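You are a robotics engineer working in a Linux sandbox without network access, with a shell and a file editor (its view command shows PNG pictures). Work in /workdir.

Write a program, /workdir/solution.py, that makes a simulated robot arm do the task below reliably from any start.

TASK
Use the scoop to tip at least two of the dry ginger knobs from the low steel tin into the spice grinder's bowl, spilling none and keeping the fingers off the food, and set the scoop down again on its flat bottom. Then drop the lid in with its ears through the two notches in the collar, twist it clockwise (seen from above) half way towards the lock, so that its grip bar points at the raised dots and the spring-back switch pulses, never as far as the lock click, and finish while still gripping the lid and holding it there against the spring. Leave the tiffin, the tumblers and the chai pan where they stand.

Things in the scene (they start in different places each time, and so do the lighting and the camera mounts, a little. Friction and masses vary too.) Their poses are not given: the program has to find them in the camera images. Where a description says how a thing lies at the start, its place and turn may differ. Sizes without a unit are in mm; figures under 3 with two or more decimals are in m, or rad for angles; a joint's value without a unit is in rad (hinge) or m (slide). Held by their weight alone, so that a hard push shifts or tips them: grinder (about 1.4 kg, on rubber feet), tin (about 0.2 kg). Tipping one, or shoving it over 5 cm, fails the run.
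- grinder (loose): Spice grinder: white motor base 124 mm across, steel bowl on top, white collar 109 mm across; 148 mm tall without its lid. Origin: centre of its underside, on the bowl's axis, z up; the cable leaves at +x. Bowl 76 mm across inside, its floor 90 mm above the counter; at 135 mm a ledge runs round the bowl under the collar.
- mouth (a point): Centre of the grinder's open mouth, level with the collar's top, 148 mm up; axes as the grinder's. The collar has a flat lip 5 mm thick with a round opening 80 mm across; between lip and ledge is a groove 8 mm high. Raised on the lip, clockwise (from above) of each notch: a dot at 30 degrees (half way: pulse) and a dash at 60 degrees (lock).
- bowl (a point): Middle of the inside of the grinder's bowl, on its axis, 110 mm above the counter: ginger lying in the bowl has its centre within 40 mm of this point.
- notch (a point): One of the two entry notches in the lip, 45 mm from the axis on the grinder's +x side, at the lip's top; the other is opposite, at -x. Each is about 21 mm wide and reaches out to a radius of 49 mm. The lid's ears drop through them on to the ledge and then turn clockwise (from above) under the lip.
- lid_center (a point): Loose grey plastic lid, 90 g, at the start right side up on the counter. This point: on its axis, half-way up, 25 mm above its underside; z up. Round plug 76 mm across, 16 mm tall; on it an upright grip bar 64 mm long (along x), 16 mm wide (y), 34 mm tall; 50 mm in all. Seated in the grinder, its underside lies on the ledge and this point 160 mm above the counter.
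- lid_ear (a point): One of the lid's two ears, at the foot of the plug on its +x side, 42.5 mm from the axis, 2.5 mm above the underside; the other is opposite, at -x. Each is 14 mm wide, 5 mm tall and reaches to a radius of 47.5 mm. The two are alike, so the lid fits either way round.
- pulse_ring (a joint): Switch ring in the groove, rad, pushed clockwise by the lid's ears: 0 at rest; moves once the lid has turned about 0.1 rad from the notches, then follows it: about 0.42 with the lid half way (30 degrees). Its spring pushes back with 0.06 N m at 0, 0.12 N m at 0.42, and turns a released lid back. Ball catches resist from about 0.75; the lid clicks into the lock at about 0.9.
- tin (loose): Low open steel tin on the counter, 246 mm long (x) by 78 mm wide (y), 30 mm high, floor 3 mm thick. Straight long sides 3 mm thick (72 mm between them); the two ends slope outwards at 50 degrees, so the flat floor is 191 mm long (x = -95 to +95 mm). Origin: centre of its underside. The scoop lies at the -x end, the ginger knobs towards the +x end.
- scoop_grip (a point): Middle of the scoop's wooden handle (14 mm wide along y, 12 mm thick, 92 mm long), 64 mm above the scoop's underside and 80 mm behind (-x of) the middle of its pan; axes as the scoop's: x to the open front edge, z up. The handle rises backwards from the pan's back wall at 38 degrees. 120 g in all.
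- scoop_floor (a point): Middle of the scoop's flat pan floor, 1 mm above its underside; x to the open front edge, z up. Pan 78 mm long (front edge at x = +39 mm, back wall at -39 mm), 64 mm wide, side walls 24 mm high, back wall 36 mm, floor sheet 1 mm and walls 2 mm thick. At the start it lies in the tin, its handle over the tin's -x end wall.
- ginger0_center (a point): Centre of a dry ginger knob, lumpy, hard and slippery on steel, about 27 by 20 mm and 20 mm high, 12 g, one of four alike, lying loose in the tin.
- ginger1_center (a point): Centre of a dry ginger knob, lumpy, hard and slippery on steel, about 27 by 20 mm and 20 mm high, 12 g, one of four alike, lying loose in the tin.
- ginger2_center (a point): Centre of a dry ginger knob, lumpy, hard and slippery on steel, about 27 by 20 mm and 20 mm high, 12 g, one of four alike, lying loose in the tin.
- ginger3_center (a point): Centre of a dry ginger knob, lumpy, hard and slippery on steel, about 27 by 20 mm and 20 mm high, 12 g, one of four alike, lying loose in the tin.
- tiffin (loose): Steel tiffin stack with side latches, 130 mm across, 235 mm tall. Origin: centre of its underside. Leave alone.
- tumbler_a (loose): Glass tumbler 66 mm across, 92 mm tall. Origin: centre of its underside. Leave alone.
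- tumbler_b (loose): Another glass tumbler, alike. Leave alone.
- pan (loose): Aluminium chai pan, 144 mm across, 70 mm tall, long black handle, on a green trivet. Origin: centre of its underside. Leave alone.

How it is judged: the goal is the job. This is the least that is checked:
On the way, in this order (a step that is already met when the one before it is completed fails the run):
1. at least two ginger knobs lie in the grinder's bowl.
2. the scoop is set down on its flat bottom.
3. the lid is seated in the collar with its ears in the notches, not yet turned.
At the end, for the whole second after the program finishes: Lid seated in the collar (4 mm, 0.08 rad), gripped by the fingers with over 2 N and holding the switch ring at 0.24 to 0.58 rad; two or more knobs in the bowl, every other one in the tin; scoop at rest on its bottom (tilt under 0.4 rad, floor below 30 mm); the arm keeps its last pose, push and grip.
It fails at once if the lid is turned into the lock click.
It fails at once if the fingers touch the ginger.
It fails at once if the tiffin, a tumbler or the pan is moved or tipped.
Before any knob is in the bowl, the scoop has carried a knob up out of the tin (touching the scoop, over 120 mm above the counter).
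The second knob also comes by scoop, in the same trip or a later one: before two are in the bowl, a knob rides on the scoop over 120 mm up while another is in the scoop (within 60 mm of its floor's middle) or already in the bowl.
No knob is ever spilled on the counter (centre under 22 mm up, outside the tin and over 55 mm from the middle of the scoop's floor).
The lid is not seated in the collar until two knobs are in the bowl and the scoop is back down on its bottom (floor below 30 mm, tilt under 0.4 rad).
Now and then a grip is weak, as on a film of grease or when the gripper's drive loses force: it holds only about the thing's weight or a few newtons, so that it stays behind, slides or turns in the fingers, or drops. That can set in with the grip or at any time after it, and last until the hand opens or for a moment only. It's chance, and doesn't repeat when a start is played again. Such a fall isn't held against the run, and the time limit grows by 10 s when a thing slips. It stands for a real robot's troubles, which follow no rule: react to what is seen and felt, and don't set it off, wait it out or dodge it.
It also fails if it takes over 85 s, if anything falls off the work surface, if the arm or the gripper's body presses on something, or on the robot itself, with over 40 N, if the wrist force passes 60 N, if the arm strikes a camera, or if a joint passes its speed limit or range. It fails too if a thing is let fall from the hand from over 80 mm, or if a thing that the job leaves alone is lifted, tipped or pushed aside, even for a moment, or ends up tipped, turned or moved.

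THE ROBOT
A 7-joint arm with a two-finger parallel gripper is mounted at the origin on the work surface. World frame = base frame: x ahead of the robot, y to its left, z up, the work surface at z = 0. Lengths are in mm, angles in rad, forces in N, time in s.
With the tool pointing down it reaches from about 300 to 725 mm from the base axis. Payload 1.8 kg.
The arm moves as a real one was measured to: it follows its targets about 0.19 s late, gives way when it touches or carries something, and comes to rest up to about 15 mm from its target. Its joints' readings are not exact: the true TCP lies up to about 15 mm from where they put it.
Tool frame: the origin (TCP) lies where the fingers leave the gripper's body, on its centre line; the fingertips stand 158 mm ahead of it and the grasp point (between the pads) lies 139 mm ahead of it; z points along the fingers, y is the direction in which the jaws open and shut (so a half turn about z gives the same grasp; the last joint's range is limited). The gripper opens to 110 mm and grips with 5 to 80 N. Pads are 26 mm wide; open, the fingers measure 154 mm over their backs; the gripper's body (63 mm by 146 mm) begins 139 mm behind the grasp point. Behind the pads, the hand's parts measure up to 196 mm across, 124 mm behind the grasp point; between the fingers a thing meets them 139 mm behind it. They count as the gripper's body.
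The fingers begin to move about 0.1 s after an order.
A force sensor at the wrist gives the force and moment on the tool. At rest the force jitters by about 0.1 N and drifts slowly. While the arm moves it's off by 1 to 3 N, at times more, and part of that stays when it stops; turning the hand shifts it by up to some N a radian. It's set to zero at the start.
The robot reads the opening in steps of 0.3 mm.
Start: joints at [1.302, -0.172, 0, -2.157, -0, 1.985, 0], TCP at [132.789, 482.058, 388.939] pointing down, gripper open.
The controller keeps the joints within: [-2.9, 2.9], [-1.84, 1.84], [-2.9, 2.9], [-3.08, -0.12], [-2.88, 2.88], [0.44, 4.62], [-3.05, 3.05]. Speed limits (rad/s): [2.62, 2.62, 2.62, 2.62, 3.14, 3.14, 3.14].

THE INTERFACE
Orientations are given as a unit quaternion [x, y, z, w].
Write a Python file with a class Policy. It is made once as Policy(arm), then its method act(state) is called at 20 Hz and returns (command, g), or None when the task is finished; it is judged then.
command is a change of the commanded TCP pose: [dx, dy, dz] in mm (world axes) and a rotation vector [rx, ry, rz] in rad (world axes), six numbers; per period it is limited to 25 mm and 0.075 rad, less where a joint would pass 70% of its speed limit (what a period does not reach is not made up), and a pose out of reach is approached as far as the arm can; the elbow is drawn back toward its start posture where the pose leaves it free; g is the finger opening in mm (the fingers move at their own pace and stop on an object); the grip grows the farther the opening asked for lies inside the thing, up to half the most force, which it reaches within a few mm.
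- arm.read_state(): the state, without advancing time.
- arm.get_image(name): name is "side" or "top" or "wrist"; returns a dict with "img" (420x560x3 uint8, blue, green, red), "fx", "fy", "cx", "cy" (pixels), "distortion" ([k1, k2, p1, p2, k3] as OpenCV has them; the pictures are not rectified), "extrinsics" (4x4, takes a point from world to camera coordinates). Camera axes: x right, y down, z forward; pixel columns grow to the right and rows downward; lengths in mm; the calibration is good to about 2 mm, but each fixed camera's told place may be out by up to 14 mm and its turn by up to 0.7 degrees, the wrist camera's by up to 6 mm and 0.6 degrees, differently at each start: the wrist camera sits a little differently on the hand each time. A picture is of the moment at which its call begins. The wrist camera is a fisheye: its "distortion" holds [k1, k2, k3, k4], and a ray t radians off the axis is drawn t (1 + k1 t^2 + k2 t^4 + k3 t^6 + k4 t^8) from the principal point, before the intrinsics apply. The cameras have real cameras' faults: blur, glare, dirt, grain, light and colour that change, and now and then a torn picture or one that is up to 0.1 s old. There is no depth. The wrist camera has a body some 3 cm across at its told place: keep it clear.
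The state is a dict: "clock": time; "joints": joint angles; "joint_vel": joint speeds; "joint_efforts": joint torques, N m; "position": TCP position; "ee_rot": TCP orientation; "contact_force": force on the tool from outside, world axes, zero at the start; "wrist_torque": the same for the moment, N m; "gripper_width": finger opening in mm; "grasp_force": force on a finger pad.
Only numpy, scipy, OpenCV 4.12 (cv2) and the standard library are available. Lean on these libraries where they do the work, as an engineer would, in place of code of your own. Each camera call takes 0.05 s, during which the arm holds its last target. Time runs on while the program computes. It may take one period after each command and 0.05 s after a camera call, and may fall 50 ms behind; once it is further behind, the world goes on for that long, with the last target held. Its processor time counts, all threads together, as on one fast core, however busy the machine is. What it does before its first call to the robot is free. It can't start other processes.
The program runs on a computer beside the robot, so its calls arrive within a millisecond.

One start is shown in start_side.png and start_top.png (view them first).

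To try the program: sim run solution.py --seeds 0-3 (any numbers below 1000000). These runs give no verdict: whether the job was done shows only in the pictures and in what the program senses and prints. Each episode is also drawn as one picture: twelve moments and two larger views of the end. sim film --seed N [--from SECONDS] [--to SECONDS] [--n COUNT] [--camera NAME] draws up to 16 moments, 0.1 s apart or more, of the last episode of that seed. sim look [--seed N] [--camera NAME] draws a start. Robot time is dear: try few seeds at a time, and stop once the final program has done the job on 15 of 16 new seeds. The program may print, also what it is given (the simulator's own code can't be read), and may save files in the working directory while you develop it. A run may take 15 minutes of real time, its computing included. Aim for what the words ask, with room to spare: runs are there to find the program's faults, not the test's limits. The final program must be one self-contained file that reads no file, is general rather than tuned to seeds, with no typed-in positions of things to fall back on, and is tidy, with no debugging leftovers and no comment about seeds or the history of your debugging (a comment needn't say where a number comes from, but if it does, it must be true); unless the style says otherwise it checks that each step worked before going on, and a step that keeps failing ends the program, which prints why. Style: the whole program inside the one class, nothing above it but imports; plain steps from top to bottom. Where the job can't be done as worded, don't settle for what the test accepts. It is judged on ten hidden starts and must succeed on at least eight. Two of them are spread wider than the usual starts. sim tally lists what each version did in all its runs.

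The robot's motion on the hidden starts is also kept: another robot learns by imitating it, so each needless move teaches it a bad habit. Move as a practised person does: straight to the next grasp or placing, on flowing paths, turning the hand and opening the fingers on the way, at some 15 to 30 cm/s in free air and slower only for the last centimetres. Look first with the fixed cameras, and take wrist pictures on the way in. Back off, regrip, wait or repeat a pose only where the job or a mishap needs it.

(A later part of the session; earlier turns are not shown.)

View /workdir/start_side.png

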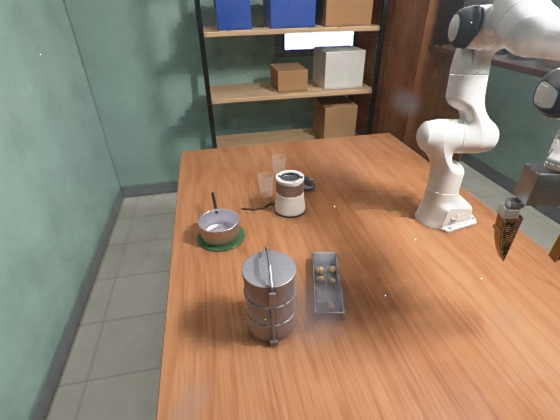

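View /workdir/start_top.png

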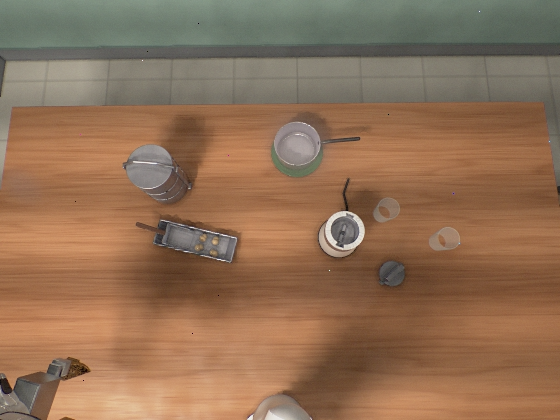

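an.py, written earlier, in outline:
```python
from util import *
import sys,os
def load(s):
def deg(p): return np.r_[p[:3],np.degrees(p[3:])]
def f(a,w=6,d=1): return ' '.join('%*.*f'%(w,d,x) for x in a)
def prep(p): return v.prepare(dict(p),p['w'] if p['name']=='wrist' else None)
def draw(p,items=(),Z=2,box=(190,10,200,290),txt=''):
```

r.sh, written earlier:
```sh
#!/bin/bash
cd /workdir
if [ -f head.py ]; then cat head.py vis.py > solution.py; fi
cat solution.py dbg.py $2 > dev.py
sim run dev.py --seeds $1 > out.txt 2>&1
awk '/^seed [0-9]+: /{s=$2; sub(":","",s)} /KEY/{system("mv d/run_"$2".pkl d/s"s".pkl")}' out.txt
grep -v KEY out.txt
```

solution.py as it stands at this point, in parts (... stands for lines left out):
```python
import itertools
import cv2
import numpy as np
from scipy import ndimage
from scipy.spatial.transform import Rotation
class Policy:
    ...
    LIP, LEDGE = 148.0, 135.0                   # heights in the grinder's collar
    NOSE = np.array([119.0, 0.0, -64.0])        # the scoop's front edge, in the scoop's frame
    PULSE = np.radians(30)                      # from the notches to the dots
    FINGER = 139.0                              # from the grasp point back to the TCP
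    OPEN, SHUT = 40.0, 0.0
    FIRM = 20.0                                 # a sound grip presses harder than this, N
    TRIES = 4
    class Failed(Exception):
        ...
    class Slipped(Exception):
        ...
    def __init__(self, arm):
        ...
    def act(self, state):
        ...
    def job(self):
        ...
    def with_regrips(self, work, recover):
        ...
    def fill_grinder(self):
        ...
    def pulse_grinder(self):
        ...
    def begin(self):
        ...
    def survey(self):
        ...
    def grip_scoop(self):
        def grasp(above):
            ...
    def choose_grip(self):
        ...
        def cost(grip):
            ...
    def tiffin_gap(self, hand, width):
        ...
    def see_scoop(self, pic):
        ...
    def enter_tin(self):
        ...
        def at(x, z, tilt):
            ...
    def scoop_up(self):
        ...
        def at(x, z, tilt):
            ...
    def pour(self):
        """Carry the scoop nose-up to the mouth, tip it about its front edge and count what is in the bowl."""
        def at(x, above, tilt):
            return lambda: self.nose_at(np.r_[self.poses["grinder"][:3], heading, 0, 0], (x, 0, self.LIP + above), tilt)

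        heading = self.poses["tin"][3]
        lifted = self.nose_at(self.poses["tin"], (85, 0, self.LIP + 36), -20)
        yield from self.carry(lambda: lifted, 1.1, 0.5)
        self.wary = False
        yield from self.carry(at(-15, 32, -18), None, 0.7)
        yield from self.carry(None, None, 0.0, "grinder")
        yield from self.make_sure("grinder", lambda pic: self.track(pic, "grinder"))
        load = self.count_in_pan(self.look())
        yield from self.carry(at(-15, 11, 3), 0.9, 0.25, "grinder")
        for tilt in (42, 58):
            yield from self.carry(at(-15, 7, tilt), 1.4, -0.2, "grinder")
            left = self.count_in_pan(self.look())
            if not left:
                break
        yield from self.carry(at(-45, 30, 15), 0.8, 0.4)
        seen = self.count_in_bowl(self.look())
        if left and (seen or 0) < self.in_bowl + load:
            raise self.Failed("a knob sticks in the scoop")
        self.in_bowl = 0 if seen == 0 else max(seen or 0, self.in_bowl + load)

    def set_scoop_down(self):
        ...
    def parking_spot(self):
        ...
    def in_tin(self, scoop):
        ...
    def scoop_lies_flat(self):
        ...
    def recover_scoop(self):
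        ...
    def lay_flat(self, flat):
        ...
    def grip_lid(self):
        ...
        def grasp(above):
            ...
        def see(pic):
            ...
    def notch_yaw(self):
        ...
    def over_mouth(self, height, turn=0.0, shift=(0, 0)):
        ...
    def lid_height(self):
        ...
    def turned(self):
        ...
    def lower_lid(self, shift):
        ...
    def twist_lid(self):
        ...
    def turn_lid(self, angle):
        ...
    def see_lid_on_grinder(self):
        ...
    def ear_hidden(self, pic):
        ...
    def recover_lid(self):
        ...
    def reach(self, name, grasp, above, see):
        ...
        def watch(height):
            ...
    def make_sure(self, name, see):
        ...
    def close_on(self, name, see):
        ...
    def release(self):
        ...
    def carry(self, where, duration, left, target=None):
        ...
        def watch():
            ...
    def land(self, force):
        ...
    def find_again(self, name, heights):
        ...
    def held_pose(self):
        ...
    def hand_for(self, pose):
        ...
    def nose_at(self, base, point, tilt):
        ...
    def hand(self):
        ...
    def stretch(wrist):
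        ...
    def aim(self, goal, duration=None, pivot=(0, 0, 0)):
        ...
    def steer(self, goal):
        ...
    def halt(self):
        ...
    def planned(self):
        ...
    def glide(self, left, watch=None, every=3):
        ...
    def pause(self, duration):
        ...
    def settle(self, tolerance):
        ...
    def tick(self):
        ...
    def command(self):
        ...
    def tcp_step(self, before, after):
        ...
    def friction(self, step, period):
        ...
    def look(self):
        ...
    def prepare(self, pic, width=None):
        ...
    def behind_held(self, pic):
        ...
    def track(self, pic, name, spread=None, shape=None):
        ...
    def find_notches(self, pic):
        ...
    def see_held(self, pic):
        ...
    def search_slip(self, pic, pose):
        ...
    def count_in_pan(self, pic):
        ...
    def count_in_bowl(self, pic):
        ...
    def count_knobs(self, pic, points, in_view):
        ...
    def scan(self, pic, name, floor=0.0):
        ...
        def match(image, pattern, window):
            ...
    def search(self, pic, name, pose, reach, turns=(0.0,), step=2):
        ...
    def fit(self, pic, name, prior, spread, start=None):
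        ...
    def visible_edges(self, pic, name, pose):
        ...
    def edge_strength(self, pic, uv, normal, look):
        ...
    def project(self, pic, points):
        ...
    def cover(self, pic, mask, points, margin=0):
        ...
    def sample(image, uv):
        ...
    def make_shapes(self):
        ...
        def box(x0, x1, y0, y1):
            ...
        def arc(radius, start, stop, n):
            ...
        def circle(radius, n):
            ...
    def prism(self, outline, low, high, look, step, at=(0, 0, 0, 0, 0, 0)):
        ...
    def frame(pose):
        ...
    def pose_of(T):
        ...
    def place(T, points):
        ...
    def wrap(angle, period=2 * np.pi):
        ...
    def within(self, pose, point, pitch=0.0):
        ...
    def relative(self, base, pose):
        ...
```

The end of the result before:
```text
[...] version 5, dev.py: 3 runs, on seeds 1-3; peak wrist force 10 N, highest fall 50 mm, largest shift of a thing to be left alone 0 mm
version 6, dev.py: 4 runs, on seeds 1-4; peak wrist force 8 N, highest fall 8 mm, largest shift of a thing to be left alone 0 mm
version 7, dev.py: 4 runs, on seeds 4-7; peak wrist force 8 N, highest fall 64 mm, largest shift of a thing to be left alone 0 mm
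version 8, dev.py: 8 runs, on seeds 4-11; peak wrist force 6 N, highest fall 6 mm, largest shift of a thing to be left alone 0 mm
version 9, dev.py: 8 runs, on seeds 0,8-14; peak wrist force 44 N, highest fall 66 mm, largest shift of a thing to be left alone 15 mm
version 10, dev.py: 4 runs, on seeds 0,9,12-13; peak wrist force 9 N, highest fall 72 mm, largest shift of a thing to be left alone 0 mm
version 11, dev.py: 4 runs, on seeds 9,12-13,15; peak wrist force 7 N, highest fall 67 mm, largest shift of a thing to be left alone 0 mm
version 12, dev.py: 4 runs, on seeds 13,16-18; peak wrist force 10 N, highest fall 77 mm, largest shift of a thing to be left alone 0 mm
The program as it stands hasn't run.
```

```bash
cd /workdir && cat > t19.py <<'E'
from an import *
for s in sys.argv[1:]:
    L,P,F=load(s)
    I=[i for i,p in enumerate(P[:-1]) if p['phase'].startswith('pour') and 'grinder' in [x[1] for x in F if x[0]==i]]
    g=P[I[-2]]['poses']['grinder'];o=[]
    for i in I:
        p=prep(P[i]);T=p['hand']@P[i+1]['grip'];n=v.place(T,v.NOSE);v.grip=P[i+1]['grip'];g=P[i+1]['poses']['grinder']
        q=v.pose_of(T);r=v.relative(np.r_[g[:3],q[3],0,0],np.r_[n,0,0,0])
        o.append('%.1f(%.0f,%.0f,%.0f,%.0f°)%d'%(p['clock'],r[0],r[1],r[2]-148,np.degrees(q[4]),v.count_in_pan(p)))
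    print(s,*o)
E
python3 t19.py 9 12 15 13 16 17 18; sim --help 2>&1 | head -30
```

```text
9 10.2(-143,31,37,-20°)3 10.4(-94,20,35,-20°)4 10.6(-49,9,32,-19°)4 10.9(-10,-1,28,-17°)4 11.1(-11,-0,26,-17°)4 11.3(-18,0,19,-12°)4 11.5(-15,5,19,-5°)4 11.7(-11,4,18,1°)4 11.9(-16,-3,15,6°)4 12.1(-22,-1,15,11°)4 12.3(-20,-0,13,20°)4 12.5(-17,2,12,29°)1 12.7(-17,4,9,38°)0 12.9(-13,3,6,42°)0 13.4(-10,2,10,38°)0
12 10.8(-133,22,36,-19°)3 10.9(-89,12,34,-19°)3 11.2(-58,8,31,-18°)3 11.4(-25,3,28,-17°)3 11.7(-19,1,28,-18°)3 11.8(-16,0,24,-13°)3 12.1(-12,-0,20,-7°)3 12.2(-13,-0,16,-0°)3 12.4(-16,-2,14,5°)3 12.7(-19,-2,12,12°)3 12.8(-18,0,11,20°)3 13.1(-17,2,10,29°)2 13.2(-20,6,6,39°)0 13.4(-15,5,2,42°)0 14.0(-15,2,7,37°)0
15 13.5(-149,-23,27,-18°)4 13.7(-101,-16,37,-18°)4 13.9(-60,-9,38,-17°)4 14.1(-28,-4,34,-17°)4 14.3(-13,-2,30,-17°)4 14.5(-14,0,27,-16°)4 14.7(-18,1,23,-11°)4 14.9(-12,-0,24,-4°)4 15.1(-10,-1,19,2°)4 15.3(-16,-2,11,6°)4 15.5(-19,-1,8,12°)3 15.7(-17,5,10,20°)2 15.9(-15,8,12,29°)0 16.1(-19,-4,9,37°)0 16.3(-17,-4,10,42°)0 16.9(-14,-3,9,37°)0
13 10.6(-104,-104,37,-19°)3 10.8(-79,-65,37,-21°)3 11.0(-52,-32,34,-21°)3 11.2(-26,-8,31,-20°)3 11.4(-7,3,28,-17°)3 11.6(-12,3,27,-16°)3 11.8(-23,2,20,-10°)3 12.0(-14,3,19,-4°)3 12.2(-10,3,14,1°)3 12.4(-18,2,5,8°)3 12.6(-21,2,4,14°)3 12.8(-16,1,5,22°)3 13.0(-13,-1,10,29°)1 13.2(-17,-2,8,37°)0 13.4(-17,-3,4,42°)0 13.9(-13,-1,7,37°)0
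16 10.0(-110,-77,33,-18°)3 10.2(-85,-56,33,-18°)3 10.4(-51,-27,28,-18°)3 10.7(-11,-1,28,-18°)3 10.9(-11,1,26,-17°)3 11.1(-21,2,20,-11°)3 11.3(-16,1,19,-5°)3 11.5(-13,-1,16,1°)3 11.7(-18,0,14,5°)3 11.9(-21,2,12,11°)3 12.1(-19,3,12,19°)3 12.3(-17,5,9,29°)1 12.5(-15,5,6,37°)0 12.7(-12,2,4,41°)0 13.2(-11,3,6,38°)0
17 13.0(-141,-60,31,-19°)4 13.2(-101,-38,30,-19°)4 13.4(-59,-17,30,-19°)4 13.6(-23,-4,26,-17°)4 13.8(-10,0,27,-17°)3 14.0(-13,1,26,-16°)4 14.2(-20,1,22,-10°)3 14.4(-15,-0,21,-3°)3 14.6(-11,-1,18,2°)3 14.8(-17,-1,11,6°)3 15.0(-21,-0,9,11°)3 15.2(-16,3,10,19°)3 15.4(-15,-3,15,28°)2 15.6(-18,-1,16,36°)0 15.8(-13,1,9,41°)0 16.3(-9,-1,4,39°)0
18 10.1(-154,-12,33,-18°)4 10.3(-112,-7,37,-18°)4 10.5(-66,-4,34,-18°)4 10.7(-31,-1,32,-17°)4 10.9(-13,0,31,-17°)4 11.1(-14,2,29,-17°)4 11.3(-17,1,22,-11°)4 11.5(-11,1,21,-4°)4 11.7(-8,0,16,2°)3 11.9(-14,0,7,7°)3 12.1(-21,0,4,13°)3 12.3(-18,6,7,21°)3 12.5(-14,2,7,29°)2 12.7(-17,-5,7,37°)0 12.9(-15,-1,10,41°)0 13.4(-10,-3,8,37°)0
usage: sim [-h] {run,look,film,tally} ...

positional arguments:
  {run,look,film,tally}

options:
  -h, --help            show this help message and exit
```

```bash
cd /workdir && cat > e7.py <<'E'
exec(open('ed.py').read())
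rep('''        """Carry the scoop nose-up to the mouth, tip it about its front edge and count what is in the bowl."""''','''        """Carry the scoop nose-up to the mouth, tip it about its front edge and count what is in the bowl.

        The edge comes right down to the lip before it tips, so that no knob has far to fall.
        """''')
rep('at(-15, 32, -18), None, 0.7','at(-15, 29, -18), None, 0.7')
rep('''        yield from self.carry(at(-15, 11, 3), 0.9, 0.25, "grinder")
''','''        yield from self.carry(at(-16, 13, -13), 0.6, 0.15, "grinder")
        yield from self.carry(at(-15, 4, 3), 0.8, 0.25, "grinder")
''')
rep('at(-15, 7, tilt), 1.4','at(-15, 3, tilt), 1.5')
save()
E
python3 e7.py; ./r.sh 17-20; python3 t19.py 17 18 19 20; sim tally | tail -2; for s in 17 18 19 20; do python3 an.py log $s 0 99 1 | grep " pour " | awk -F'|' '{split($4,a," "); if(a[4]>m)m=a[4]} END{print m}'; done
```

```text
seed 17: ran (43.83 s, 0.38 s of it while the program computed)
  peaks (forces smoothed over 0.04 s; joint_speed as a share of its limit): {'wrist_N': 7.9, 'joint_speed': 0.52}
  printed:
    Done: 3 knobs in the bowl, lid held at 28 degrees.
seed 18: ran (28.56 s, 0.41 s of it while the program computed)
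  peaks (forces smoothed over 0.04 s; joint_speed as a share of its limit): {'wrist_N': 6.41, 'joint_speed': 0.38}
  printed:
    Done: 4 knobs in the bowl, lid held at 29 degrees.
seed 19: ran (28.02 s, 0.32 s of it while the program computed)
  peaks (forces smoothed over 0.04 s; joint_speed as a share of its limit): {'wrist_N': 5.84, 'joint_speed': 0.4}
  printed:
    Done: 4 knobs in the bowl, lid held at 29 degrees.
seed 20: ran (27.53 s, 0.43 s of it while the program computed)
  peaks (forces smoothed over 0.04 s; joint_speed as a share of its limit): {'wrist_N': 7.4, 'joint_speed': 0.59}
  printed:
    Done: 4 knobs in the bowl, lid held at 29 degrees.
seed 17 drawn, picture: /workdir/pics/film_57_17.png
seed 18 drawn, picture: /workdir/pics/film_57_18.png
seed 19 drawn, picture: /workdir/pics/film_57_19.png
seed 20 drawn, picture: /workdir/pics/film_57_20.png
4 run
17 10.4(-146,-56,31,-20°)1 10.6(-105,-35,30,-20°)1 10.8(-62,-16,30,-20°)1 11.0(-25,-3,28,-18°)1 11.2(-10,1,27,-17°)1 11.4(-12,2,25,-17°)1 11.6(-16,2,17,-15°)1 11.8(-13,1,13,-13°)1 12.0(-17,0,11,-10°)1 12.2(-18,-0,8,-4°)1 12.4(-14,0,8,2°)1 12.6(-15,-0,4,6°)1 12.8(-19,-0,2,11°)1 13.0(-17,2,4,18°)1 13.2(-17,-4,8,27°)1 13.4(-18,-1,9,34°)1 13.6(-16,1,2,41°)0 13.8(-10,-0,-1,43°)0 14.2(-12,-0,4,38°)0 23.8(-138,-57,32,-19°)2 24.0(-86,-38,22,-18°)2 24.2(-46,-21,21,-17°)2 24.4(-17,-9,22,-17°)2 24.6(-10,-2,24,-17°)2 24.8(-11,-1,23,-17°)2 25.0(-14,3,17,-15°)2 25.2(-13,3,11,-11°)2 25.4(-18,1,6,-7°)2 25.6(-18,0,6,-2°)2 25.8(-13,-0,9,2°)2 26.0(-16,-1,6,5°)2 26.2(-20,-1,3,11°)2 26.4(-18,1,4,18°)2 26.6(-13,-2,9,24°)0 26.8(-15,-2,13,32°)0 27.0(-15,1,8,38°)0 27.2(-10,-0,-0,43°)0 27.7(-9,-3,5,36°)0
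18 10.1(-156,-12,32,-18°)3 10.3(-112,-7,34,-18°)3 10.5(-66,-4,30,-18°)3 10.7(-30,-1,29,-18°)3 10.9(-12,0,27,-17°)3 11.1(-13,2,25,-17°)3 11.3(-17,3,19,-16°)3 11.5(-15,2,15,-14°)3 11.7(-16,1,12,-10°)3 11.9(-15,0,9,-4°)3 12.1(-11,-0,7,2°)3 12.3(-13,-0,4,6°)3 12.5(-16,-0,3,11°)3 12.7(-17,2,-0,20°)3 12.9(-15,2,-1,28°)2 13.1(-17,-6,1,35°)0 13.3(-17,-2,5,40°)0 13.5(-12,-1,3,42°)0 13.9(-12,-2,3,38°)0
19 10.2(-161,17,36,-19°)4 10.4(-117,13,38,-19°)4 10.6(-71,8,29,-17°)4 10.8(-33,3,30,-18°)4 11.0(-14,-1,33,-19°)4 11.2(-15,0,31,-18°)4 11.4(-17,3,16,-15°)4 11.6(-11,2,14,-13°)4 11.8(-16,1,10,-10°)4 12.0(-18,-1,8,-4°)4 12.2(-13,-1,9,1°)4 12.4(-14,-1,6,5°)4 12.6(-20,-1,3,11°)4 12.8(-17,6,4,18°)3 13.0(-14,-2,2,27°)2 13.2(-17,-1,7,35°)0 13.4(-16,1,6,40°)0 13.6(-11,-0,2,42°)0 14.0(-12,-1,4,38°)0
20 10.1(-125,59,38,-19°)4 10.3(-92,39,38,-18°)4 10.5(-53,19,36,-18°)3 10.8(-16,-1,25,-17°)3 11.0(-14,-1,22,-16°)3 11.2(-15,1,16,-14°)3 11.4(-15,1,12,-12°)3 11.6(-18,-0,8,-9°)3 11.8(-19,0,6,-3°)3 12.0(-15,2,5,2°)3 12.2(-16,1,5,6°)3 12.4(-20,0,6,10°)3 12.6(-19,1,7,18°)2 12.8(-17,2,7,25°)0 13.0(-17,3,6,33°)0 13.2(-14,4,6,39°)0 13.4(-10,2,1,43°)0 13.9(-12,0,3,40°)0
version 13, dev.py: 4 runs, on seeds 17-20; peak wrist force 8 N, highest fall 115 mm, largest shift of a thing to be left alone 0 mm
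The program as it stands hasn't run.
1.6
0.6
1.4
1.0
```

```bash
cd /workdir && cat > t20.py <<'E'
from an import *
L,P,F=load(sys.argv[1]);t0,t1,n=map(float,sys.argv[2:5])
I=[i for i,p in enumerate(P) if t0<=p['clock']<=t1 and p['name']=='wrist'];n=int(n)
if len(I)>n: I=[I[k] for k in np.linspace(0,len(I)-1,n).round().astype(int)]
def txt(p):
    if p['held']!='scoop': return p['phase'][:12]
    T=prep(p)['hand']@p['grip'];q=v.relative(p['poses']['tin'],v.within(v.pose_of(T),v.NOSE));return '%.0f,%.0f,%.0f'%(q[0],q[2],np.degrees(q[4]))
grid([draw(P[i],Z=1.5,box=(205,0,160,210),txt=txt(P[i])) for i in I],8)
E
python3 t20.py 17 6.8 24 48
```

View /workdir/m.png

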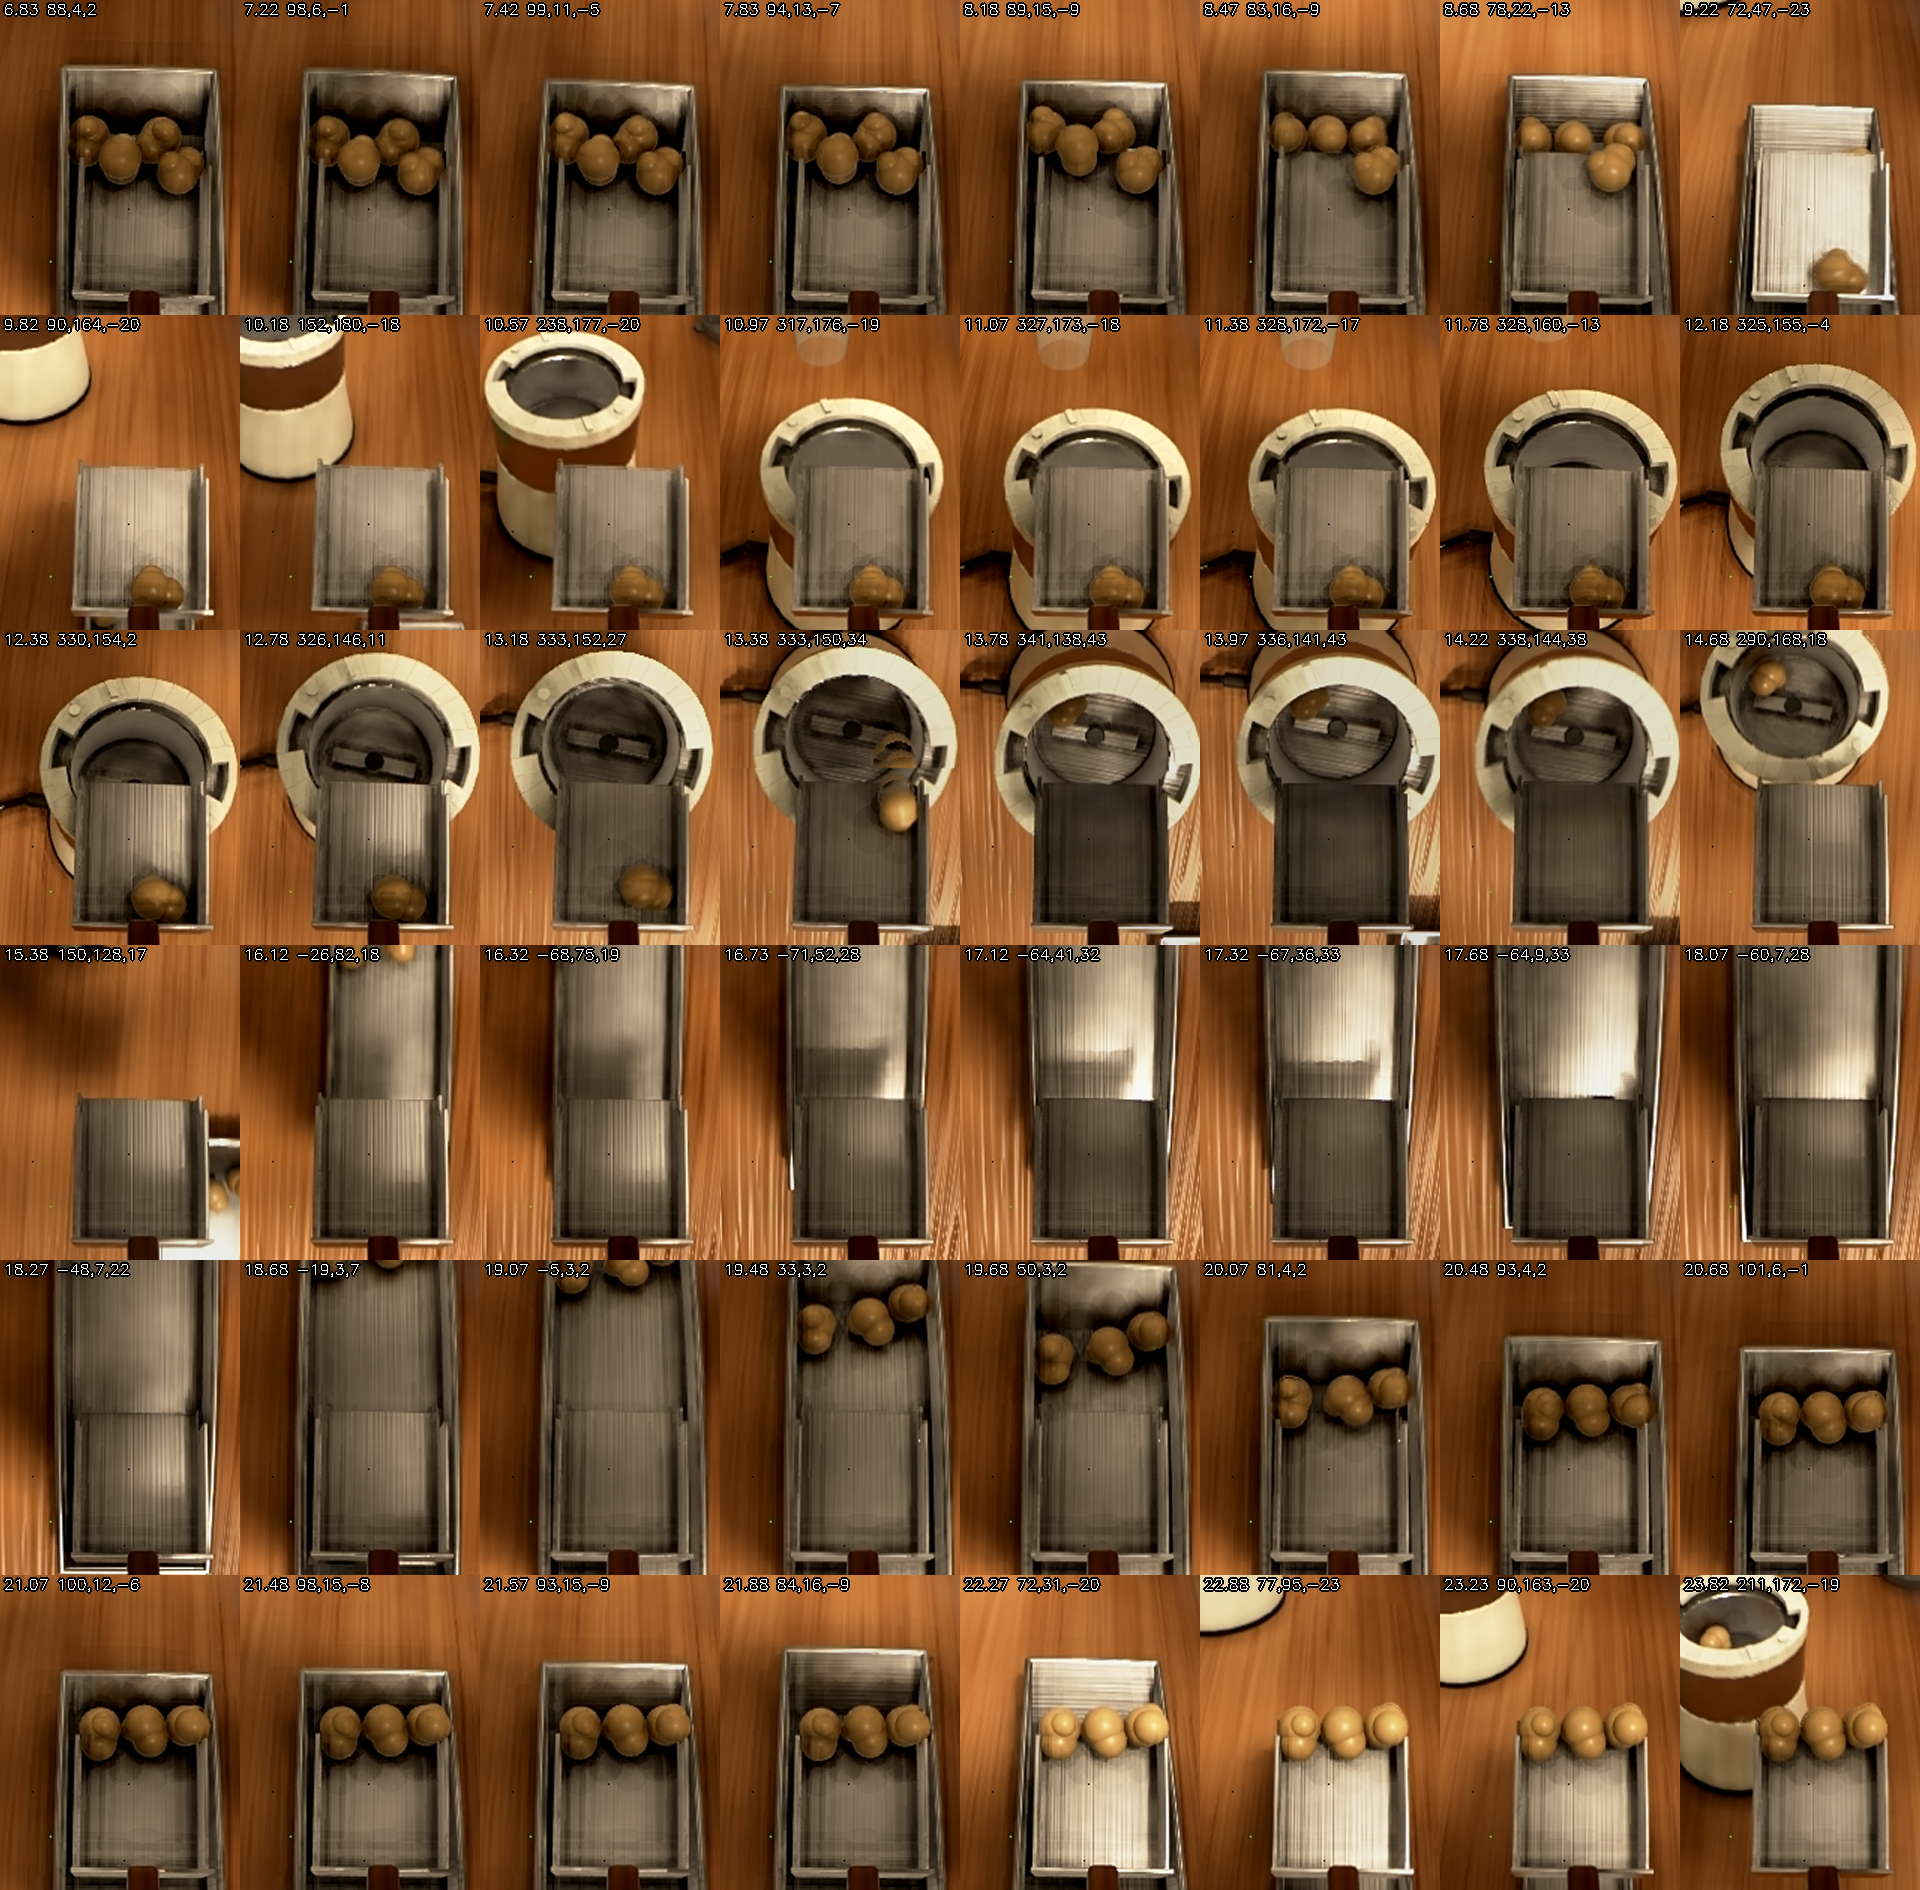

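```bash
cd /workdir && python3 t20.py 17 23.8 28.5 16; cp m.png a.png; python3 t20.py 18 8.2 14.5 16; cp m.png b.png;python3 t20.py 20 8.2 14.5 16; cp m.png c.png; python3 t20.py 19 8.2 14.5 16;python3 -c "
import cv2,numpy as np
cv2.imwrite('m.png',np.vstack([cv2.imread(x+'.png') for x in 'abcm']))"
```

View /workdir/m.png

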